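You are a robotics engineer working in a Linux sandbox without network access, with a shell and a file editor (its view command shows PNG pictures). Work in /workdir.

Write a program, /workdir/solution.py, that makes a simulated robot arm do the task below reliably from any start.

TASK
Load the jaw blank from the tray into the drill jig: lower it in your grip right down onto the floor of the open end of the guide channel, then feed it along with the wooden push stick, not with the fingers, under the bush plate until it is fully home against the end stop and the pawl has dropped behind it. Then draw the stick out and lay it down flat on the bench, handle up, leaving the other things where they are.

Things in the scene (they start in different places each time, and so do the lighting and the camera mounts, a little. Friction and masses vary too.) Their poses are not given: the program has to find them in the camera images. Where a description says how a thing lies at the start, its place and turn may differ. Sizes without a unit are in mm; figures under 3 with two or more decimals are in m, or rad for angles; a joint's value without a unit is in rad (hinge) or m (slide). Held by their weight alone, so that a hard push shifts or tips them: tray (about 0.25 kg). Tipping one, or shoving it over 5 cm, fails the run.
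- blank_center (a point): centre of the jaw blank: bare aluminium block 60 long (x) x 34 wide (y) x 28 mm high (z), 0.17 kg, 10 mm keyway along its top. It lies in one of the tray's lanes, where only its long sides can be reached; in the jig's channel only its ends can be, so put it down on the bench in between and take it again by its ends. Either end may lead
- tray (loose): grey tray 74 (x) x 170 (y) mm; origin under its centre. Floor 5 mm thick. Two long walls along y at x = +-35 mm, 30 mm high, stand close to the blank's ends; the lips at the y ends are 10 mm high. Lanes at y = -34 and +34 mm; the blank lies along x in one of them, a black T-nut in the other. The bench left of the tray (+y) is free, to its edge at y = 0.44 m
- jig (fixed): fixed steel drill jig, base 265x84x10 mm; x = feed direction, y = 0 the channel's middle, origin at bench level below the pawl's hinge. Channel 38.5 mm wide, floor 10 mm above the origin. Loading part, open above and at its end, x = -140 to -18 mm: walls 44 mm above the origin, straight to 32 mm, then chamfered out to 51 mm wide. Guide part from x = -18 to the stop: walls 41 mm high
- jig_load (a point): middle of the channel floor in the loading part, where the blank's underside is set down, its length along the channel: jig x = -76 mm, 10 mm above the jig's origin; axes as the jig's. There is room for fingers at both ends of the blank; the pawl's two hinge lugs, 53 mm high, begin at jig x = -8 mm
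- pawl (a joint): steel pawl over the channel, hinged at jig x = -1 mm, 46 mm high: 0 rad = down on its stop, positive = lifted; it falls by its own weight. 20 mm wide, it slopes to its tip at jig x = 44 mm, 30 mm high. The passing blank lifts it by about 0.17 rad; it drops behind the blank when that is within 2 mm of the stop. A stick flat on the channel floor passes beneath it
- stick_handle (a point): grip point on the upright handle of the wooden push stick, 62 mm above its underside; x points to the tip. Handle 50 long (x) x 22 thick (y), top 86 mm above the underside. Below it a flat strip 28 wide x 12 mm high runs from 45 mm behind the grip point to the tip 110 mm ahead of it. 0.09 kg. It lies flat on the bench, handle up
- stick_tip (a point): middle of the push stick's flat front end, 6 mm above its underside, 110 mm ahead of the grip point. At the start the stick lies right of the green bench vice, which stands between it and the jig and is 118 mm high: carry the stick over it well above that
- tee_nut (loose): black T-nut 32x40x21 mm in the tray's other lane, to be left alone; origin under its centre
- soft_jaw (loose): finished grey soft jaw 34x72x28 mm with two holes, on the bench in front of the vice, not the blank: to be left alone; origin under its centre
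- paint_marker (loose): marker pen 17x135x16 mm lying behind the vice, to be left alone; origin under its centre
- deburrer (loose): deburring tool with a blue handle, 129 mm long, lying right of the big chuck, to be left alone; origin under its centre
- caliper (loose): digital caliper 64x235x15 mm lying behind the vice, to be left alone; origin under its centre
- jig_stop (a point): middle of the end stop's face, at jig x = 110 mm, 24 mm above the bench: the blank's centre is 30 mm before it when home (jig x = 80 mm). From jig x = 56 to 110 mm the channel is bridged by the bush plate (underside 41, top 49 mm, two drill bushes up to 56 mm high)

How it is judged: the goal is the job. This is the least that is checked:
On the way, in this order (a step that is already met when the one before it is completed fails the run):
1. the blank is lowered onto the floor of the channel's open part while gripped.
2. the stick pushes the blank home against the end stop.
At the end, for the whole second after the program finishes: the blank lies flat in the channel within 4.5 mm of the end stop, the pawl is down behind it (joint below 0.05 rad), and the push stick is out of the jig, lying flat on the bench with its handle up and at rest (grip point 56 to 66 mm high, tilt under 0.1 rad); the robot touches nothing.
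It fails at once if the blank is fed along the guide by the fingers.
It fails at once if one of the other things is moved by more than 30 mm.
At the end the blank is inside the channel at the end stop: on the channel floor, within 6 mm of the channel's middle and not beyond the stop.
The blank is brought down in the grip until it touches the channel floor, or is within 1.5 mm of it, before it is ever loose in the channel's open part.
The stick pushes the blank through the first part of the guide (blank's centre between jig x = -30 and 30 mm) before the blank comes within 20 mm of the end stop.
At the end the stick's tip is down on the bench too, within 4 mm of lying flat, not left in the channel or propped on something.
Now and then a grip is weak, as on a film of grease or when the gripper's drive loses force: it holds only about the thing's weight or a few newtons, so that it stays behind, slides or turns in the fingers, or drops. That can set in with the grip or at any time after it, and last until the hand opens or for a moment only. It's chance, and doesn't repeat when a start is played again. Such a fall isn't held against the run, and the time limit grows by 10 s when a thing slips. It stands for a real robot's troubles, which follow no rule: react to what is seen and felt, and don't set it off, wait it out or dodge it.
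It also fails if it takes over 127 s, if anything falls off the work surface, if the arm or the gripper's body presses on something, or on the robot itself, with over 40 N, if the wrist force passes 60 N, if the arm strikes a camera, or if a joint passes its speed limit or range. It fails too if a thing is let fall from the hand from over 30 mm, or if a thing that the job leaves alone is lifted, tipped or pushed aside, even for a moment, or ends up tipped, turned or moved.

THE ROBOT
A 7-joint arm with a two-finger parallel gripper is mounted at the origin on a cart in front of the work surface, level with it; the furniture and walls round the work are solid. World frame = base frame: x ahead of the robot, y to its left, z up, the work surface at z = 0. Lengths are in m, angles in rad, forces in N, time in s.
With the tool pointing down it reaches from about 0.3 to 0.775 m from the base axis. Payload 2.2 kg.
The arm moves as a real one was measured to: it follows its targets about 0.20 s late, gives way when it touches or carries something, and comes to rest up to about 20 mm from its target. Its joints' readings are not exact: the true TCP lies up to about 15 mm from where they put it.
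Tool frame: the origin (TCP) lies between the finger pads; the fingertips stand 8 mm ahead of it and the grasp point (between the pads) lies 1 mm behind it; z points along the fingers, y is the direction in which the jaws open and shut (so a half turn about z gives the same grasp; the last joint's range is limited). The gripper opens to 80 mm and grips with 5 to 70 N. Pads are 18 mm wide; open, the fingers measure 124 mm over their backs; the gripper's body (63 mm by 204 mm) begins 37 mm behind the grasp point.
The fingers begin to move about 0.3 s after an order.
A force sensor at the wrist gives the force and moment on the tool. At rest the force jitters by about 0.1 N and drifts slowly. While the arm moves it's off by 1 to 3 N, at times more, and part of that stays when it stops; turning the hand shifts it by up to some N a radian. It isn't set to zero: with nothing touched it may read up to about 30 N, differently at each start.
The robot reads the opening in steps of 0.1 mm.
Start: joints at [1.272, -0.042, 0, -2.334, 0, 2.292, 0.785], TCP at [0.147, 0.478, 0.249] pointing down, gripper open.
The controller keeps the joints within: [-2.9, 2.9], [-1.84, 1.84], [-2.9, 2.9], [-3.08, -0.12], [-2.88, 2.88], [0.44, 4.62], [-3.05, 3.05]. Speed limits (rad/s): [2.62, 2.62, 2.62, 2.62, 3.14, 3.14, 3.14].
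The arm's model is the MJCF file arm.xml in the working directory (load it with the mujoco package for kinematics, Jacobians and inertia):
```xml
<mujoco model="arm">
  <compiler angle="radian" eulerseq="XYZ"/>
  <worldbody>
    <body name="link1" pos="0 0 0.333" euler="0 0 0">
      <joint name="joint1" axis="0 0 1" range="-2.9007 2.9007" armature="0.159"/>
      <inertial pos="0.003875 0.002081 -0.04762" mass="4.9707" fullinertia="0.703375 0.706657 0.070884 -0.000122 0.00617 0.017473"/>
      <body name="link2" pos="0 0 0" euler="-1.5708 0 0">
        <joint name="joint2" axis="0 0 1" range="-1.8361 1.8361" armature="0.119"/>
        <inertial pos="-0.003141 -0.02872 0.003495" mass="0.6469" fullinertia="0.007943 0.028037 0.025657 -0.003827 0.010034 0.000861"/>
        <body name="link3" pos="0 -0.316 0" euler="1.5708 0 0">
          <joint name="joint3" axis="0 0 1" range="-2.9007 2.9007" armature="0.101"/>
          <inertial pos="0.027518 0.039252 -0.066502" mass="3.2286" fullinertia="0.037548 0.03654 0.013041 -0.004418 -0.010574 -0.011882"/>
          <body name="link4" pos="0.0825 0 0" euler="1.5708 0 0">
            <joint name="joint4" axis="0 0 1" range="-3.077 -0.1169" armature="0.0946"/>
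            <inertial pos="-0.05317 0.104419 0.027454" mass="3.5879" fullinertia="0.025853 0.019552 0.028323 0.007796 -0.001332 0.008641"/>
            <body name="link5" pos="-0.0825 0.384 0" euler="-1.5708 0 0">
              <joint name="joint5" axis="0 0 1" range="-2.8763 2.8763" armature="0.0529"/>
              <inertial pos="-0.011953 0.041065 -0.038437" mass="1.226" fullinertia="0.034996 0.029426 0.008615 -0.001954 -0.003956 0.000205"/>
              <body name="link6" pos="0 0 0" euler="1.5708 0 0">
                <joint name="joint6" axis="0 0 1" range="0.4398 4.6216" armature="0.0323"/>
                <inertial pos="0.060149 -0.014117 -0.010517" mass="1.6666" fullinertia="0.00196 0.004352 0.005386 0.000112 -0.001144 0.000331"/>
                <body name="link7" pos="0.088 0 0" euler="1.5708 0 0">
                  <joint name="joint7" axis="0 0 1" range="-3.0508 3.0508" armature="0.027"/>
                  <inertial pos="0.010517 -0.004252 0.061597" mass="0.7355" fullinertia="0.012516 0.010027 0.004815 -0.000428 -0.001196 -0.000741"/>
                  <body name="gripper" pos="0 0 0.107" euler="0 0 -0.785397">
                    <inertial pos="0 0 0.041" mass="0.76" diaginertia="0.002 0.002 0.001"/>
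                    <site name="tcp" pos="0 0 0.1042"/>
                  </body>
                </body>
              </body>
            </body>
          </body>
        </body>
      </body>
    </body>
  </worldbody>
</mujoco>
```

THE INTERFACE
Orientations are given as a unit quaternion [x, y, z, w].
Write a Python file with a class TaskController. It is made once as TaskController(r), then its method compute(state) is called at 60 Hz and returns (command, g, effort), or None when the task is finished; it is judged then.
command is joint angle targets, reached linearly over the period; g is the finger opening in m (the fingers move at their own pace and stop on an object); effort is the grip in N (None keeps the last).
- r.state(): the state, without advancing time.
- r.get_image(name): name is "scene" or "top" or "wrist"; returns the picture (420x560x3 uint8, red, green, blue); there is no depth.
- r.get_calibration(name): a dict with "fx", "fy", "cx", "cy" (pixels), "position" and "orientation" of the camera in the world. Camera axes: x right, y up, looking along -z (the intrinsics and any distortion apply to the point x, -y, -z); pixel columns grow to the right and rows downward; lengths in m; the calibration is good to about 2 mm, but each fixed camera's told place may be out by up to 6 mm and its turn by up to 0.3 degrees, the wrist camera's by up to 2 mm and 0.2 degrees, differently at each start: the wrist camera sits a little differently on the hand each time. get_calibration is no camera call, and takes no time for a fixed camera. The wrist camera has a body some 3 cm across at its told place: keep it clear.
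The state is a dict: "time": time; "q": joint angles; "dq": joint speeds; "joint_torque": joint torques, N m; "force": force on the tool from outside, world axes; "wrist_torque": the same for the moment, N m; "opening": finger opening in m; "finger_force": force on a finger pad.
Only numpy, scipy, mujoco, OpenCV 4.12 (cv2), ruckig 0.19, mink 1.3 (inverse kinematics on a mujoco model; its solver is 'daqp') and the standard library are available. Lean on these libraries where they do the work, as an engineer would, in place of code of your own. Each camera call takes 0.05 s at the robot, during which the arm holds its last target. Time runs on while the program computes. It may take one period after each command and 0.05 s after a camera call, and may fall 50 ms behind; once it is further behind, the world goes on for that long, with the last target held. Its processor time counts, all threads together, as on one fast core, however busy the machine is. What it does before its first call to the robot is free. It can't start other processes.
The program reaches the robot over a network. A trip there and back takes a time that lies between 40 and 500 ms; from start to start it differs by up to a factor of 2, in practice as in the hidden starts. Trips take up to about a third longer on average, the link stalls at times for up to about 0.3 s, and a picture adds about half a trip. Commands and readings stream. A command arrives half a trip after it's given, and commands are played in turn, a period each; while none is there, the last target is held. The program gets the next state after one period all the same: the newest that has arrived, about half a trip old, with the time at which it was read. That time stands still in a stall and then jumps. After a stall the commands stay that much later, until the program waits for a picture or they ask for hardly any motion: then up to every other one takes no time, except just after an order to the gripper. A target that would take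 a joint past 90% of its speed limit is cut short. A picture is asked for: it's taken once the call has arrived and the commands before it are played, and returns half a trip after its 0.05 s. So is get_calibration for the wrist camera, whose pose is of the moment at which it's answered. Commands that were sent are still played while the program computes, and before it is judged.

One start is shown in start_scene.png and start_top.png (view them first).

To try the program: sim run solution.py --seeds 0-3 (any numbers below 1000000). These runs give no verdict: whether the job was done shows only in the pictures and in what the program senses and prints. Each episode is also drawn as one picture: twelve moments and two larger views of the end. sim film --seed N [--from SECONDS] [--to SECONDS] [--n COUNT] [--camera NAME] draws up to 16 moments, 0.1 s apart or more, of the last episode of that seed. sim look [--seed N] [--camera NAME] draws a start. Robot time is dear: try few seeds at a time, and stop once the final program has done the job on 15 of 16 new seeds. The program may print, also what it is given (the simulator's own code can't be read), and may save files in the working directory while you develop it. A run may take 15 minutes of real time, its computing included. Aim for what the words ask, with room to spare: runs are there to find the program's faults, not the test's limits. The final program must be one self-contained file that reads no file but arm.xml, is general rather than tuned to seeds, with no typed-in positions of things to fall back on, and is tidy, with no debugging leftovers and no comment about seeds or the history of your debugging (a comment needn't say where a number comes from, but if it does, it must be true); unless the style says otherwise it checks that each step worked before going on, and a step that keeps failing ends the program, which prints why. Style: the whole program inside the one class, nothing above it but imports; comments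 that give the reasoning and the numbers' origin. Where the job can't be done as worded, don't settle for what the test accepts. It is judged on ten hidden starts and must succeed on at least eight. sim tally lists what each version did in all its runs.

View /workdir/start_scene.png

View /workdir/start_top.png

```bash
cd /workdir; ls -la; sim --help; nproc; python -c "import sys; print(sys.version)"; pip list 2>/dev/null
```

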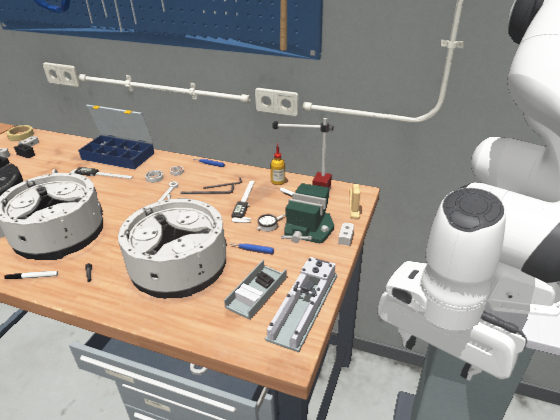

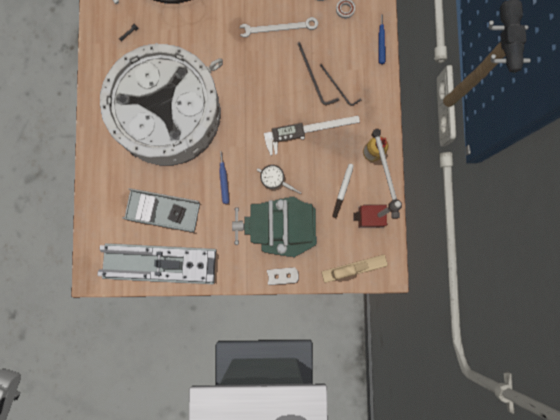

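```text
total 644
drwxr-xr-x  3 agent agent   4096 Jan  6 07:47 .
drwxr-xr-x 23 root  root    4096 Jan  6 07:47 ..
-rw-r--r--  1 agent agent   2539 Jan  1  1970 arm.xml
drwxr-xr-x  2 agent agent   4096 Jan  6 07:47 pics
-rw-r--r--  1 agent agent 349219 Jan  1  1970 start_scene.png
-rw-r--r--  1 agent agent 287743 Jan  1  1970 start_top.png
usage: sim [-h] {run,look,film,tally} ...

positional arguments:
  {run,look,film,tally}

options:
  -h, --help            show this help message and exit
4
3.13.15 (main, Aug  5 2026, 12:25:43) [GCC 15.3.0]
```

```bash
cd /workdir; ls pics; for c in run look film tally; do sim $c --help; done; python -c "
import cv2
for n in ['scene','top']:
    im=cv2.imread(f'start_{n}.png'); print(im.shape)
im=cv2.imread('start_top.png')[150:320,60:430]
cv2.imwrite('/tmp/a.png',cv2.resize(im,None,fx=4,fy=4,interpolation=cv2.INTER_CUBIC))
im=cv2.imread('start_scene.png')[140:370,190:400]
cv2.imwrite('/tmp/b.png',cv2.resize(im,None,fx=5,fy=5,interpolation=cv2.INTER_CUBIC))
"
```

View /tmp/a.png

View /tmp/b.png

```text
usage: sim run [-h] [--seeds SEEDS] [--film] program

positional arguments:
  program

options:
  -h, --help     show this help message and exit
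  --seeds SEEDS
  --film
usage: sim look [-h] [--seed SEED] [--camera CAMERA]

options:
  -h, --help       show this help message and exit
  --seed SEED
  --camera CAMERA
usage: sim film [-h] [--seed SEED] [--from START] [--to STOP] [--n N]
                [--camera CAMERA]

options:
  -h, --help       show this help message and exit
  --seed SEED
  --from START
  --to STOP
  --n N
  --camera CAMERA
usage: sim tally [-h] [program]

positional arguments:
  program

options:
  -h, --help  show this help message and exit
(420, 560, 3)
(420, 560, 3)
```

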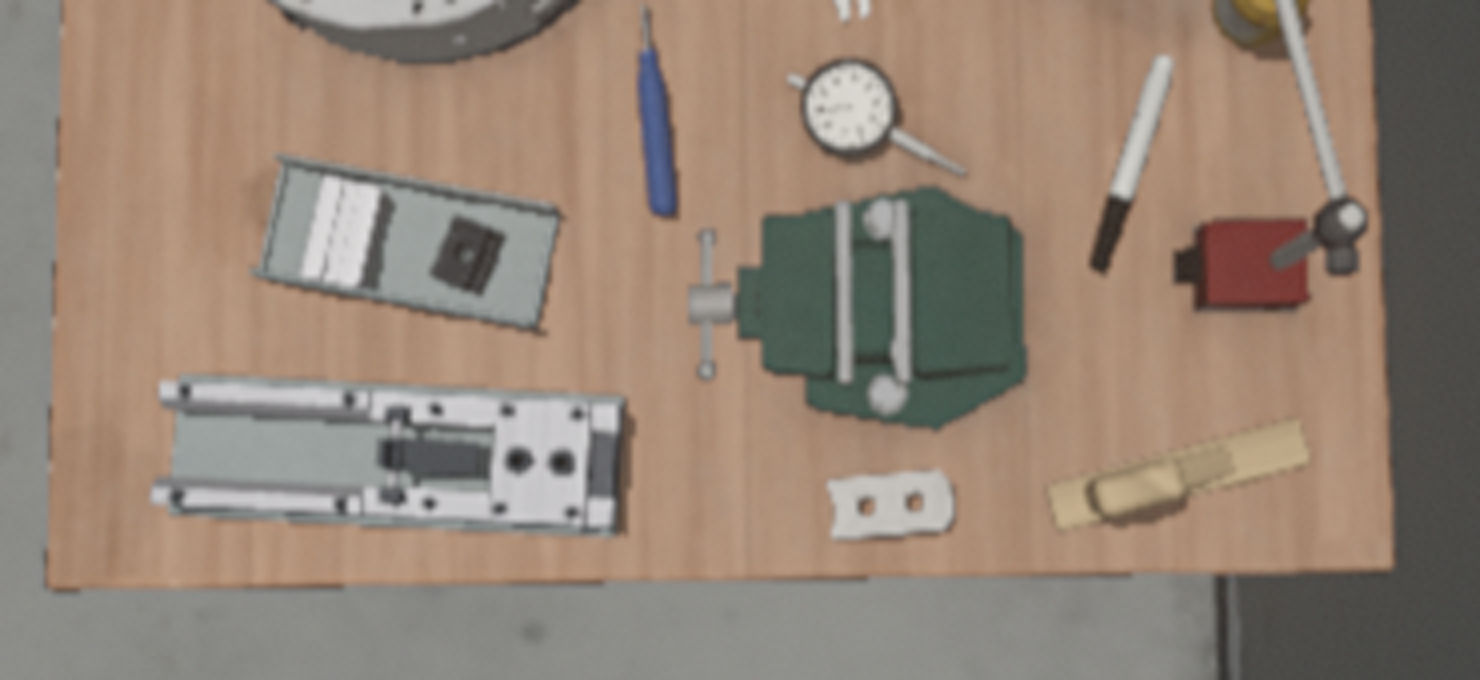

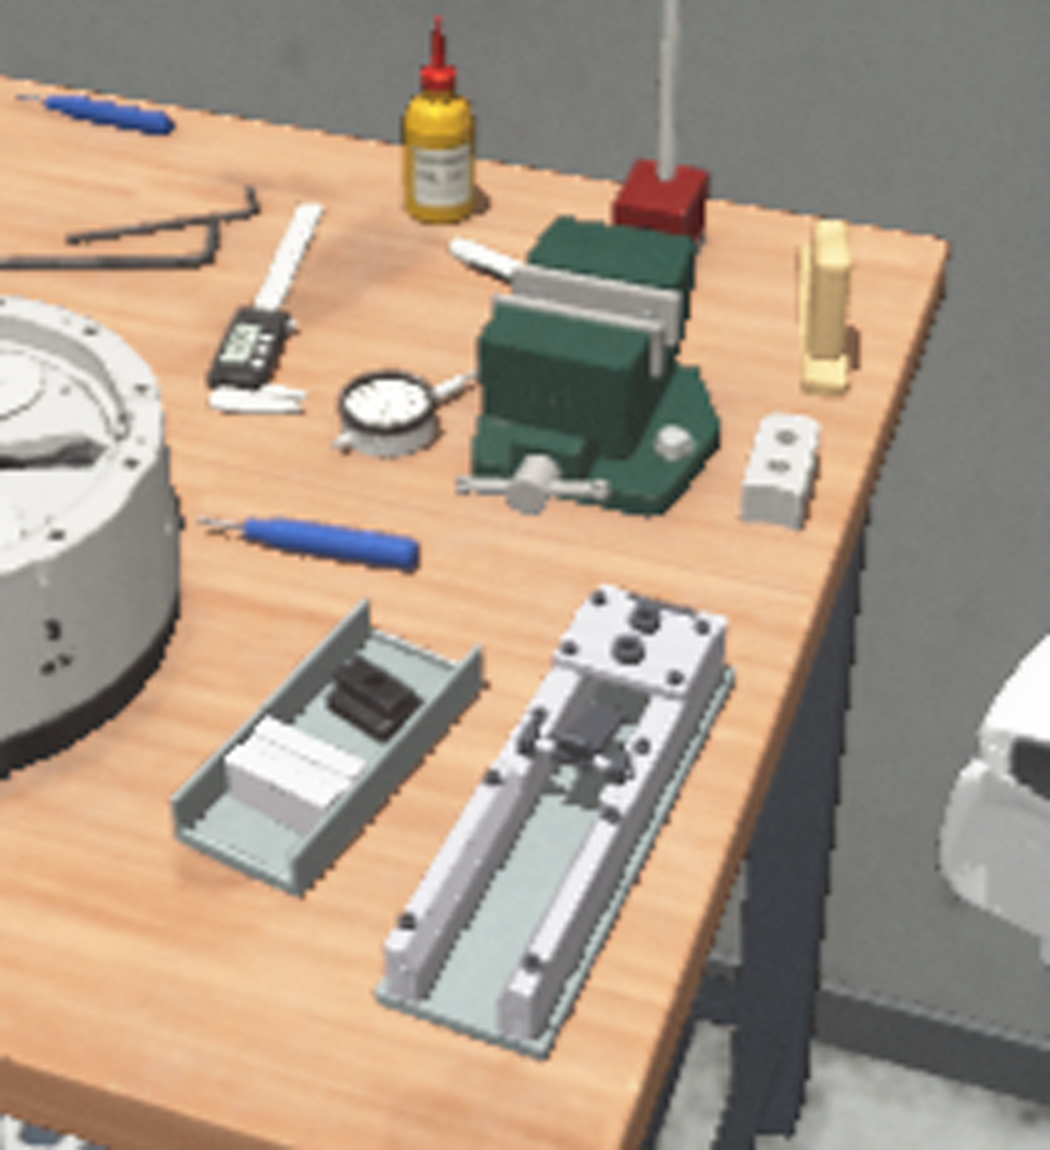

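```bash
cd /workdir; for s in 1 2 3 4 5 6; do sim look --seed $s --camera top; done; sim look --seed 1 --camera wrist; sim look --seed 1; ls pics
```

```text
picture: /workdir/pics/look_1.png
picture: /workdir/pics/look_2.png
picture: /workdir/pics/look_3.png
picture: /workdir/pics/look_4.png
picture: /workdir/pics/look_5.png
picture: /workdir/pics/look_6.png
picture: /workdir/pics/look_7.png
picture: /workdir/pics/look_8.png
look_1.png
look_2.png
look_3.png
look_4.png
look_5.png
look_6.png
look_7.png
look_8.png
```

```bash
cd /workdir; python -c "
import cv2,numpy as np
ims=[cv2.imread(f'pics/look_{i}.png') for i in range(1,9)]
print([i.shape for i in ims])
c=[cv2.resize(i[130:330,50:450],None,fx=2,fy=2,interpolation=cv2.INTER_CUBIC) for i in ims[:6]]
cv2.imwrite('/tmp/a.png',np.vstack([np.hstack(c[i:i+2]) for i in (0,2,4)]))
"
```

View /tmp/a.png

View /workdir/pics/look_7.png

View /workdir/pics/look_8.png

```text
[(420, 560, 3), (420, 560, 3), (420, 560, 3), (420, 560, 3), (420, 560, 3), (420, 560, 3), (420, 560, 3), (420, 560, 3)]
```

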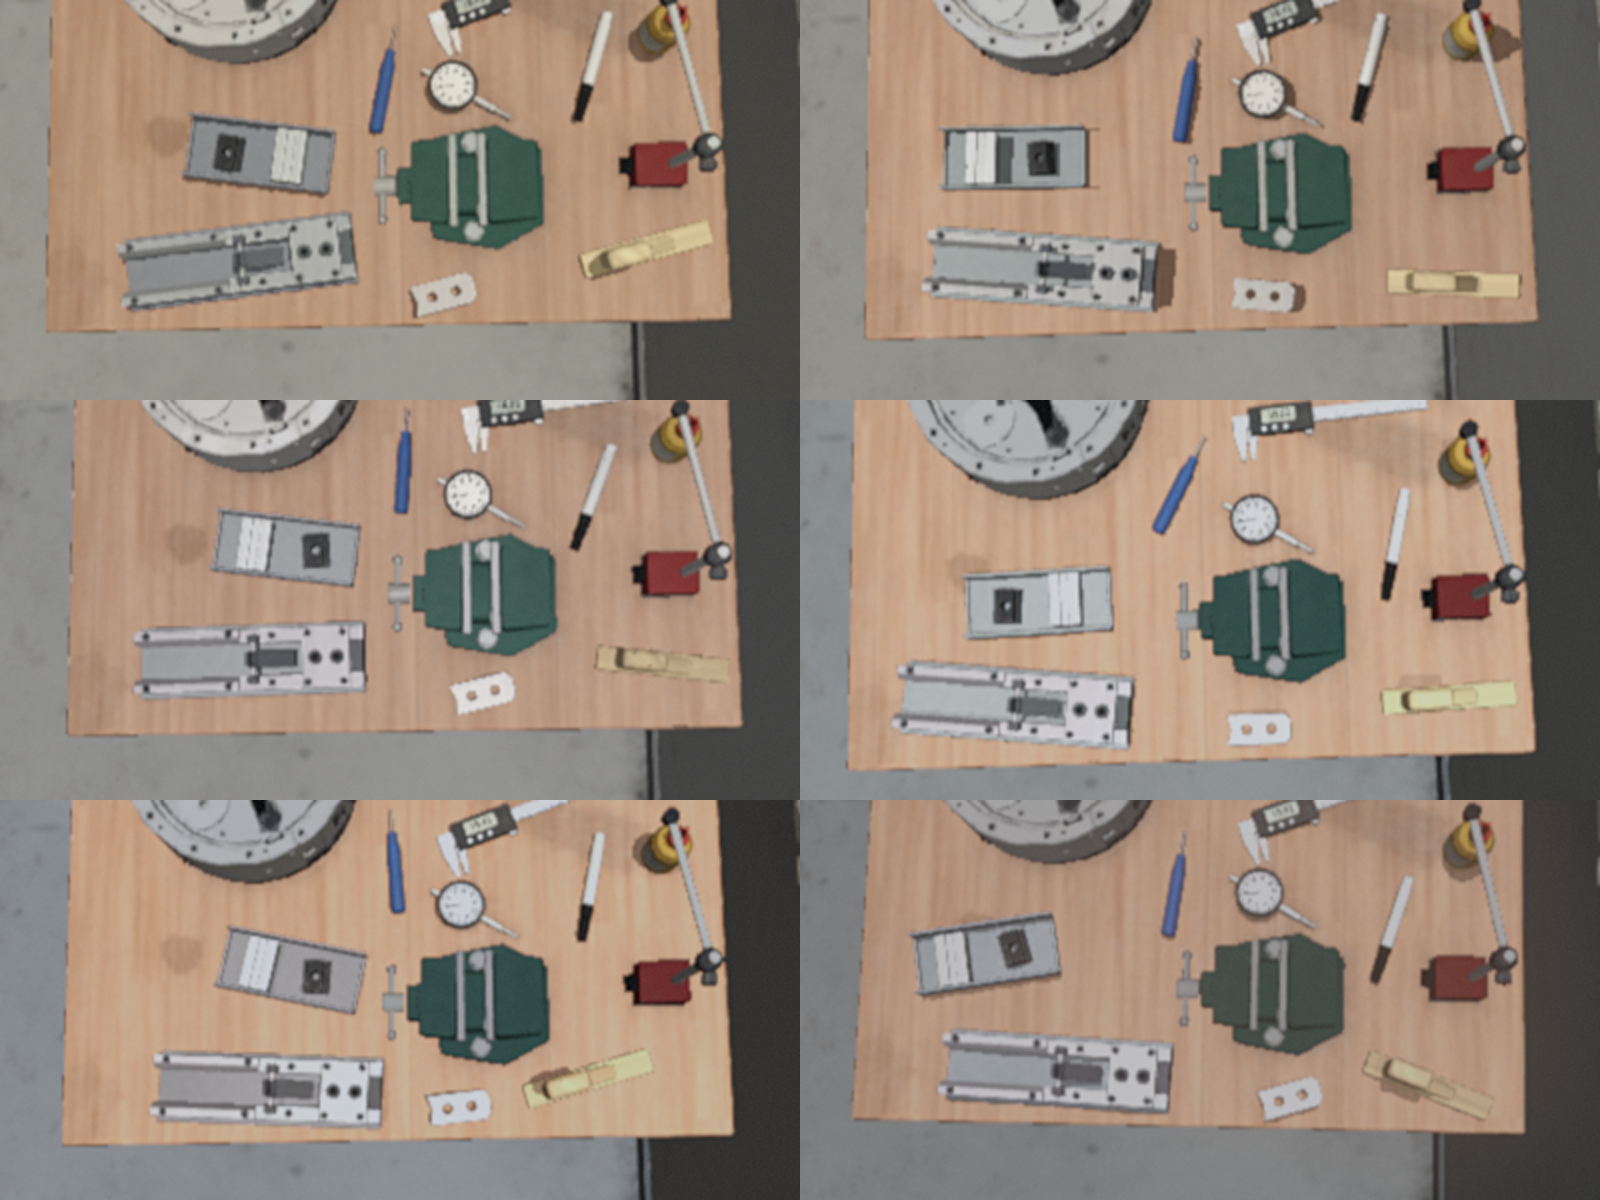

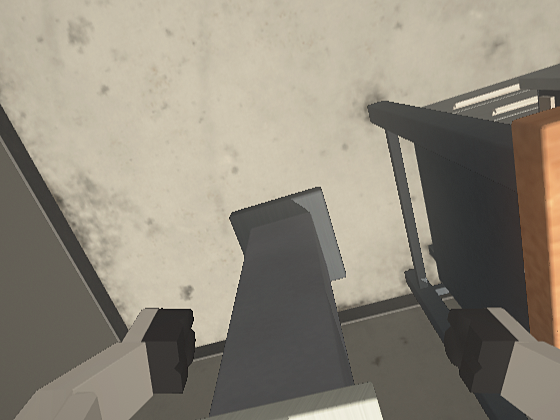

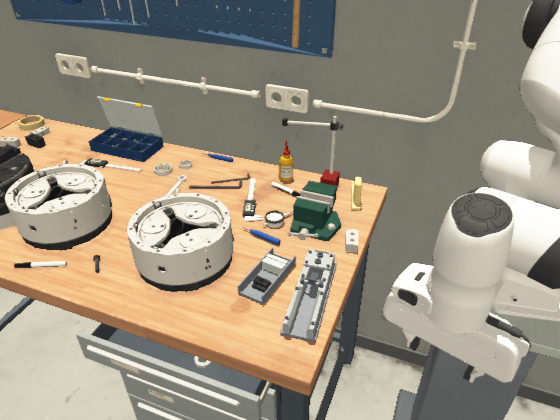

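```bash
cd /workdir; mkdir -p dev data; cat > dev/p0.py <<'E'
import numpy as np, cv2, pickle, time
class TaskController:
    def __init__(s,r):
        s.r=r
        st=r.state(); print(st)
        d={}
        for n in ['scene','top','wrist']:
            c=r.get_calibration(n); print(n,c); d[n]=(r.get_image(n),c); print(r.state()['time'])
        d['st']=st
        pickle.dump(d,open('/workdir/data/p0.pkl','wb'))
        s.k=0; s.q=np.array(st['q'])
    def compute(s,st):
        s.k+=1
        if s.k%10==0: print(st['time'],st['q'],st['force'])
        if s.k>30: return None
        return s.q,0.08,20
E
sim run dev/p0.py --seeds 1; ls data pics
```

```text
seed 1: ran (3.88 s)
  peaks (forces smoothed over 0.04 s; joint_speed as a share of its limit): {'wrist_N': 0.32, 'joint_speed': 0.01}
  printed:
    {'time': 0.0, 'q': array([ 1.27190023e+00, -3.71754218e-02,  1.00431823e-04, -2.33807173e+00,
            4.20909631e-07,  2.29200324e+00,  7.85399092e-01]), 'dq': array([-0.00128713, -0.00066505,  0.00168818,  0.00116332,  0.00078955,
            0.00139203,  0.00055848]), 'joint_torque': array([-5.41206038e-02, -2.77627412e+01,  1.50959852e-02,  2.17213806e+01,
            5.11975983e-01,  2.61637978e+00,  5.11847881e-02]), 'force': array([  2.18992692, -13.30775142,  -6.1211296 ]), 'wrist_torque': array([-0.1533792 ,  0.03530871, -0.15085661]), 'finger_force': 0.0, 'opening': 0.08051799999999999}
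    scene {'fx': 462.71605247017146, 'fy': 462.71605247017146, 'cx': 284.77971591433777, 'cy': 214.6787930369481, 'position': array([0.20439259, 0.97829876, 0.85238469]), 'orientation': array([-0.0853323 ,  0.43890084,  0.87886985, -0.16634975])}
    0.3333
    top {'fx': 581.6358038808378, 'fy': 581.6358038808378, 'cx': 273.62541346281955, 'cy': 205.8367828941293, 'position': array([ 0.41148956, -0.01627052,  1.3663725 ]), 'orientation': array([-0.03583667,  0.03978327,  0.71275786, -0.69936347])}
    0.8583
    wrist {'fx': 346.54753483089405, 'fy': 346.54753483089405, 'cx': 275.53712054082405, 'cy': 208.14737599837875, 'position': array([0.15216873, 0.54920083, 0.32820683]), 'orientation': array([-0.16798072,  0.02523685, -0.14699808,  0.97444197])}
    1.7417
    1.8917 [ 1.27190213e+00 -3.71753223e-02  9.99553192e-05 -2.33806601e+00
     -2.47822028e-07  2.29200235e+00  7.85399307e-01] [  2.2721156  -13.27441175  -6.17437613]
    2.0583 [ 1.27189800e+00 -3.71713695e-02  1.00342376e-04 -2.33807007e+00
      7.19918680e-07  2.29200261e+00  7.85399273e-01] [  2.11102782 -13.33552479  -6.13194648]
    2.225 [ 1.27190129e+00 -3.64450348e-02  1.00254078e-04 -2.33957318e+00
     -6.31338085e-07  2.29199999e+00  7.85399829e-01] [  2.71670193 -13.00604839  -5.94667293]
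seed 1 drawn, picture: /workdir/pics/film_1_1.png
1 run
data:
p0.pkl

pics:
film_1_1.png
look_1.png
look_2.png
look_3.png
look_4.png
look_5.png
look_6.png
look_7.png
look_8.png
```

```bash
cd /workdir; cat > dev/a0.py <<'E'
import numpy as np, cv2, pickle, mujoco
from scipy.spatial.transform import Rotation as R
np.set_printoptions(precision=4,suppress=True)
d=pickle.load(open('data/p0.pkl','rb'))
m=mujoco.MjModel.from_xml_path('arm.xml'); D=mujoco.MjData(m)
D.qpos[:]=d['st']['q']; mujoco.mj_forward(m,D)
p=D.site_xpos[0]; Rt=D.site_xmat[0].reshape(3,3); print(p,Rt)
c=d['wrist'][1]; Rc=R.from_quat(c['orientation']).as_matrix()
print(Rt.T@(c['position']-p), Rt.T@Rc)
def ortho(n,z,x0=.2,x1=.8,y0=-.5,y1=.5,res=.000625):
    im,c=d[n]; Rc=R.from_quat(c['orientation']).as_matrix()
    X,Y=np.meshgrid(np.arange(x1,x0,-res),np.arange(y1,y0,-res),indexing='ij')
    P=(np.stack([X,Y,np.full_like(X,z)],-1)-c['position'])@Rc
    u=c['cx']+c['fx']*P[...,0]/-P[...,2]; v=c['cy']+c['fy']*P[...,1]/P[...,2]
    o=cv2.remap(im,u.astype('f4'),v.astype('f4'),cv2.INTER_CUBIC)
    for x in np.arange(x0,x1,.1): cv2.line(o,(0,int((x1-x)/res)),(2000,int((x1-x)/res)),(0,0,255)); cv2.putText(o,'%.1f'%x,(0,int((x1-x)/res)),0,.6,(0,255,255))
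    for y in np.arange(y0,y1,.1): cv2.line(o,(int((y1-y)/res),0),(int((y1-y)/res),2000),(0,0,255));cv2.putText(o,'%.1f'%y,(int((y1-y)/res),20),0,.6,(0,255,255))
    return o[...,::-1]
cv2.imwrite('/tmp/a.png',ortho('top',0.0))
cv2.imwrite('/tmp/b.png',ortho('scene',0.0))
E
python dev/a0.py
```

View /tmp/a.png

View /workdir/pics/film_1_1.png

```text
[0.1466 0.4759 0.2452] [[ 0.2944  0.9557 -0.0026]
 [ 0.9557 -0.2944 -0.0085]
 [-0.0089 -0.     -1.    ]]
[ 0.071  -0.0162 -0.0836] [[-0.0006  0.9452  0.3264]
 [ 1.      0.0006  0.    ]
 [-0.0002  0.3264 -0.9452]]
```

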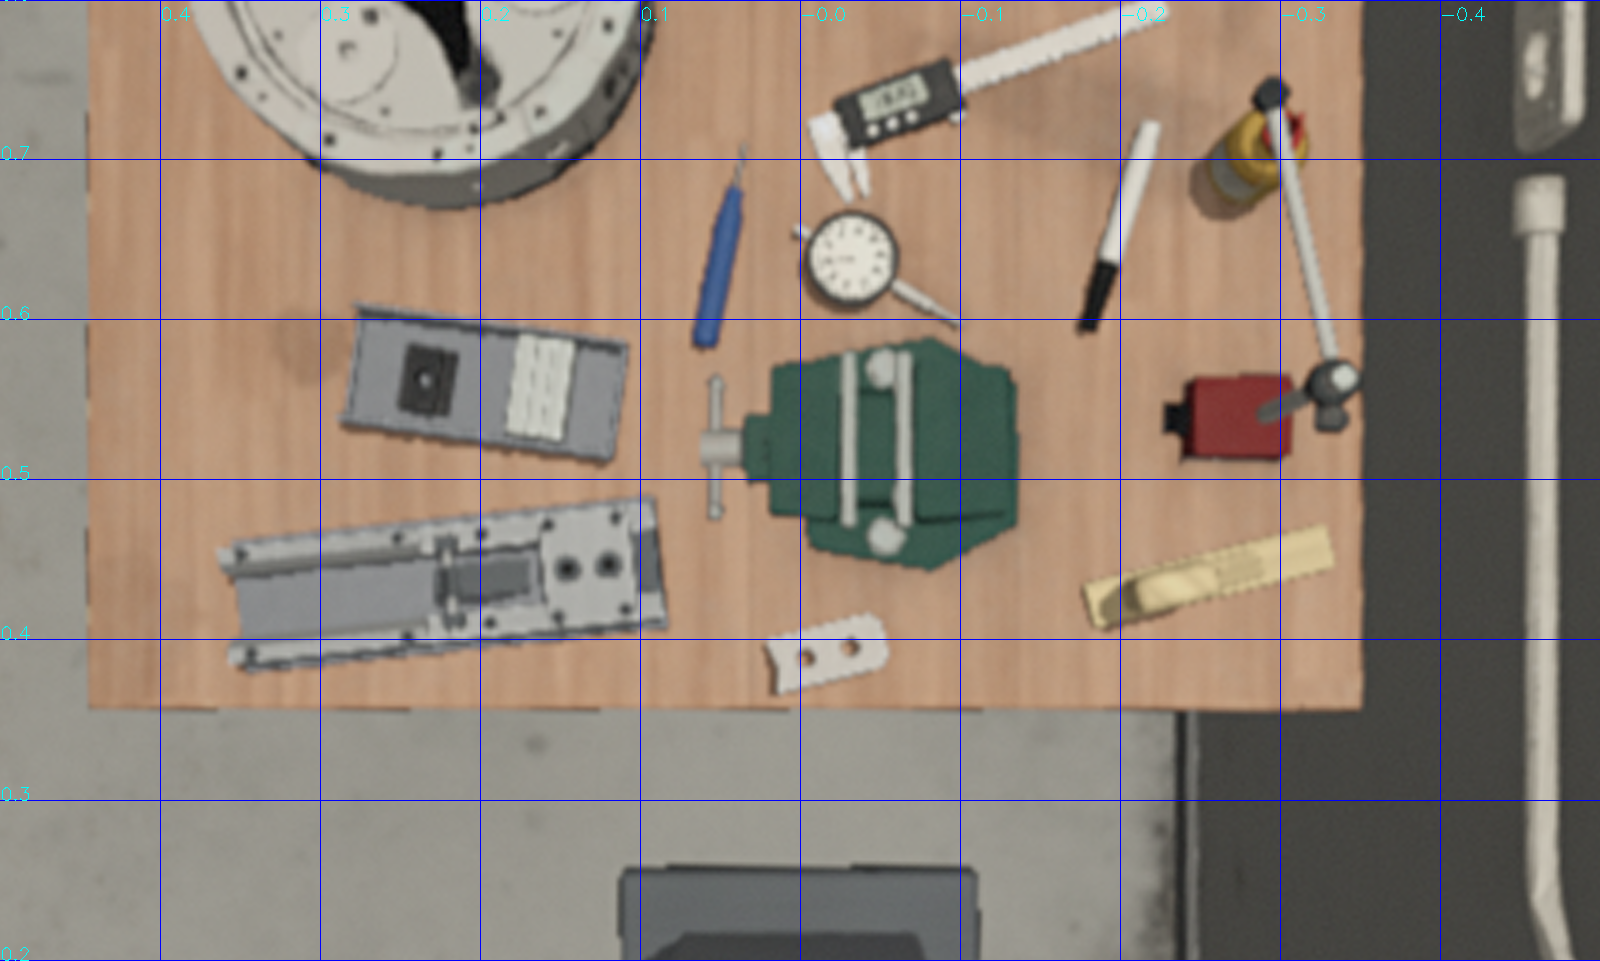

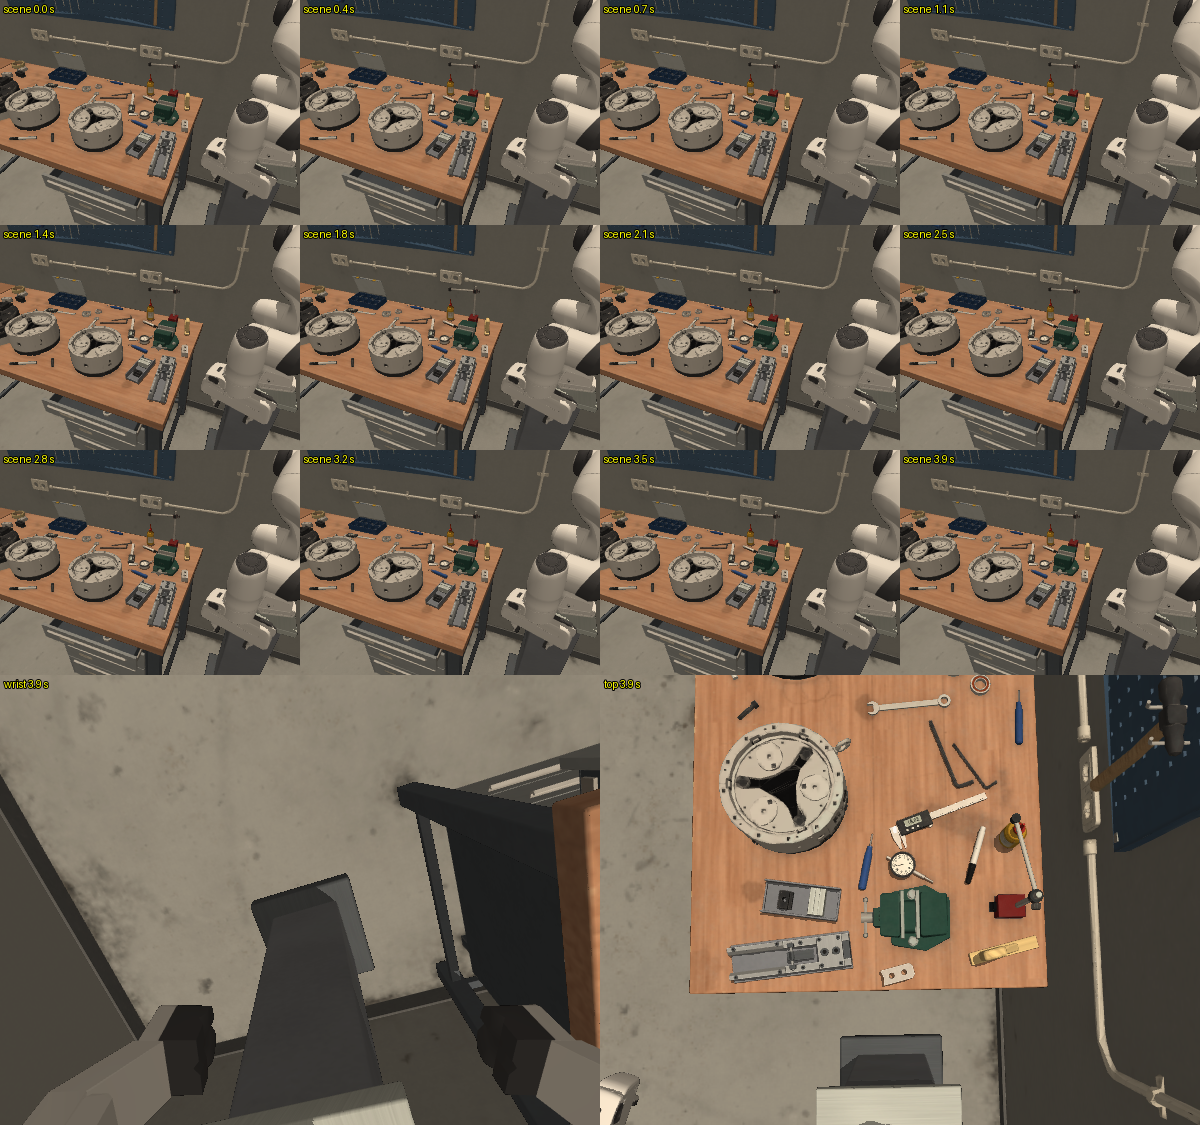

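```bash
cd /workdir; cat > dev/p1.py <<'E'
import numpy as np, cv2, pickle, time, mujoco
from scipy.spatial.transform import Rotation as R
class TaskController:
    def __init__(s,r):
        s.m=mujoco.MjModel.from_xml_path('arm.xml'); s.d=mujoco.MjData(s.m)
        s.r=r; s.st=r.state(); s.q=np.array([1.272,-0.042,0,-2.334,0,2.292,0.785]); s.g=.08
        s.log=[]; s.pics=[]; s.gen=s.run(); s.p=s.fk(s.q)[0]; s.yaw=1.272
    def fk(s,q):
        s.d.qpos[:]=q; mujoco.mj_kinematics(s.m,s.d); mujoco.mj_comPos(s.m,s.d)
        return s.d.site_xpos[0].copy(), s.d.site_xmat[0].reshape(3,3).copy()
    def ik(s,p,yaw,q):
        Rd=R.from_euler('z',yaw).as_matrix()@np.diag([1,-1,-1.]); q=q.copy()
        for i in range(4):
            pp,RR=s.fk(q); J=np.zeros((6,7)); mujoco.mj_jacSite(s.m,s.d,J[:3],J[3:],0)
            e=np.r_[p-pp,R.from_matrix(Rd@RR.T).as_rotvec()]
            idx=[0,1,3,4,5,6]; q[idx]+=np.linalg.solve(J[:,idx],e)
        return q
    def move(s,p,yaw,T,w=1.0):
        p=np.array(p); n=int(T*60); p0=s.p; y0=s.yaw
        for i in range(1,n+1):
            t=i/n; a=t**3*(10-15*t+6*t*t)
            s.p=p0+a*(p-p0); s.yaw=y0+a*(yaw-y0); s.q=s.ik(s.p,s.yaw,s.q); yield
        for i in range(int(w*60)): yield
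    def pic(s,names=('wrist',)):
        for n in names:
            t0=s.r.state()['time']; im=s.r.get_image(n); t1=s.r.state()['time']; c=s.r.get_calibration(n); st=s.r.state(); print(n,t0,t1,st['time'])
            s.pics.append((n,im,c,st))
    def run(s):
        s.pic(['top','scene'])
        yield from s.move([.55,.2,.2],0,2.5); s.pic()
        yield from s.move([.55,.2,.1],0,1.2); s.pic()
        s.g=.05
        yield from s.move([.42,.25,.2],0,1.5); s.pic()
        s.g=.0
        yield from s.move([.42,.29,.1],0,1.5); s.pic()
        s.g=.08
        for d in ([.02,0,0],[-.02,0,0],[0,.02,0],[0,-.02,0],[0,0,.02],[0,0,-.02]):
            yield from s.move(s.p+d,0,1.5,.5)
        yield from s.move([.42,.29,.12],1.57,2); s.pic()
        yield from s.move([.42,.42,.12],1.57,2); s.pic()
        yield from s.move([.42,.25,.25],1.57,2); s.pic()
        yield from s.move([.40,-.17,.25],1.57,2.5); s.pic()
        yield from s.move([.40,-.19,.16],1.57,1.5); s.pic(['wrist','scene','top'])
        pickle.dump((s.log,s.pics),open('/workdir/data/p1_%d.pkl'%(time.time()%100000),'wb'))
    def compute(s,st):
        s.st=st
        try: next(s.gen)
        except StopIteration: return None
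        s.log.append((st,s.q.copy(),s.g))
        return s.q,s.g,20
E
sim run dev/p1.py --seeds 1-2; ls data
```

```text
seed 1: ran (48.69 s, 0.05 s of it while the program computed)
  peaks (forces smoothed over 0.04 s; joint_speed as a share of its limit): {'wrist_N': 1.75, 'joint_speed': 0.46}
  printed:
    top 0.0 0.3333 0.3333
    scene 0.3333 0.8583 0.8583
    wrist 4.35 4.8667 5.1833
    wrist 7.35 7.8667 8.2
    wrist 10.7083 11.225 11.5333
    wrist 14.0333 14.5583 14.8667
    wrist 29.9 30.4417 30.75
    wrist 33.75 34.2583 34.5833
    wrist 37.6167 38.125 38.45
    wrist 41.95 42.4917 42.8083
    wrist 45.3083 45.8417 46.15
    scene 46.15 46.6583 46.6583
    top 46.6583 47.1833 47.1833
seed 2: ran (45.54 s, 0.06 s of it while the program computed)
  peaks (forces smoothed over 0.04 s; joint_speed as a share of its limit): {'wrist_N': 2.48, 'joint_speed': 0.46}
  printed:
    top 0.0 0.2417 0.2417
    scene 0.2417 0.5917 0.5917
    wrist 4.0917 4.45 4.65
    wrist 6.8417 7.2167 7.4083
    wrist 9.9167 10.2583 10.4667
    wrist 12.9667 13.3 13.5083
    wrist 28.5 28.8583 29.0583
    wrist 32.0417 32.4083 32.675
    wrist 35.6583 36.0333 36.2417
    wrist 39.75 40.0833 40.2917
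    wrist 42.7917 43.1583 43.35
    scene 43.35 43.7 43.7
    top 43.7 44.0833 44.0833
seed 1 drawn, picture: /workdir/pics/film_3_1.png
seed 2 drawn, picture: /workdir/pics/film_3_2.png
2 run
p0.pkl
p1_21866.pkl
p1_21869.pkl
```

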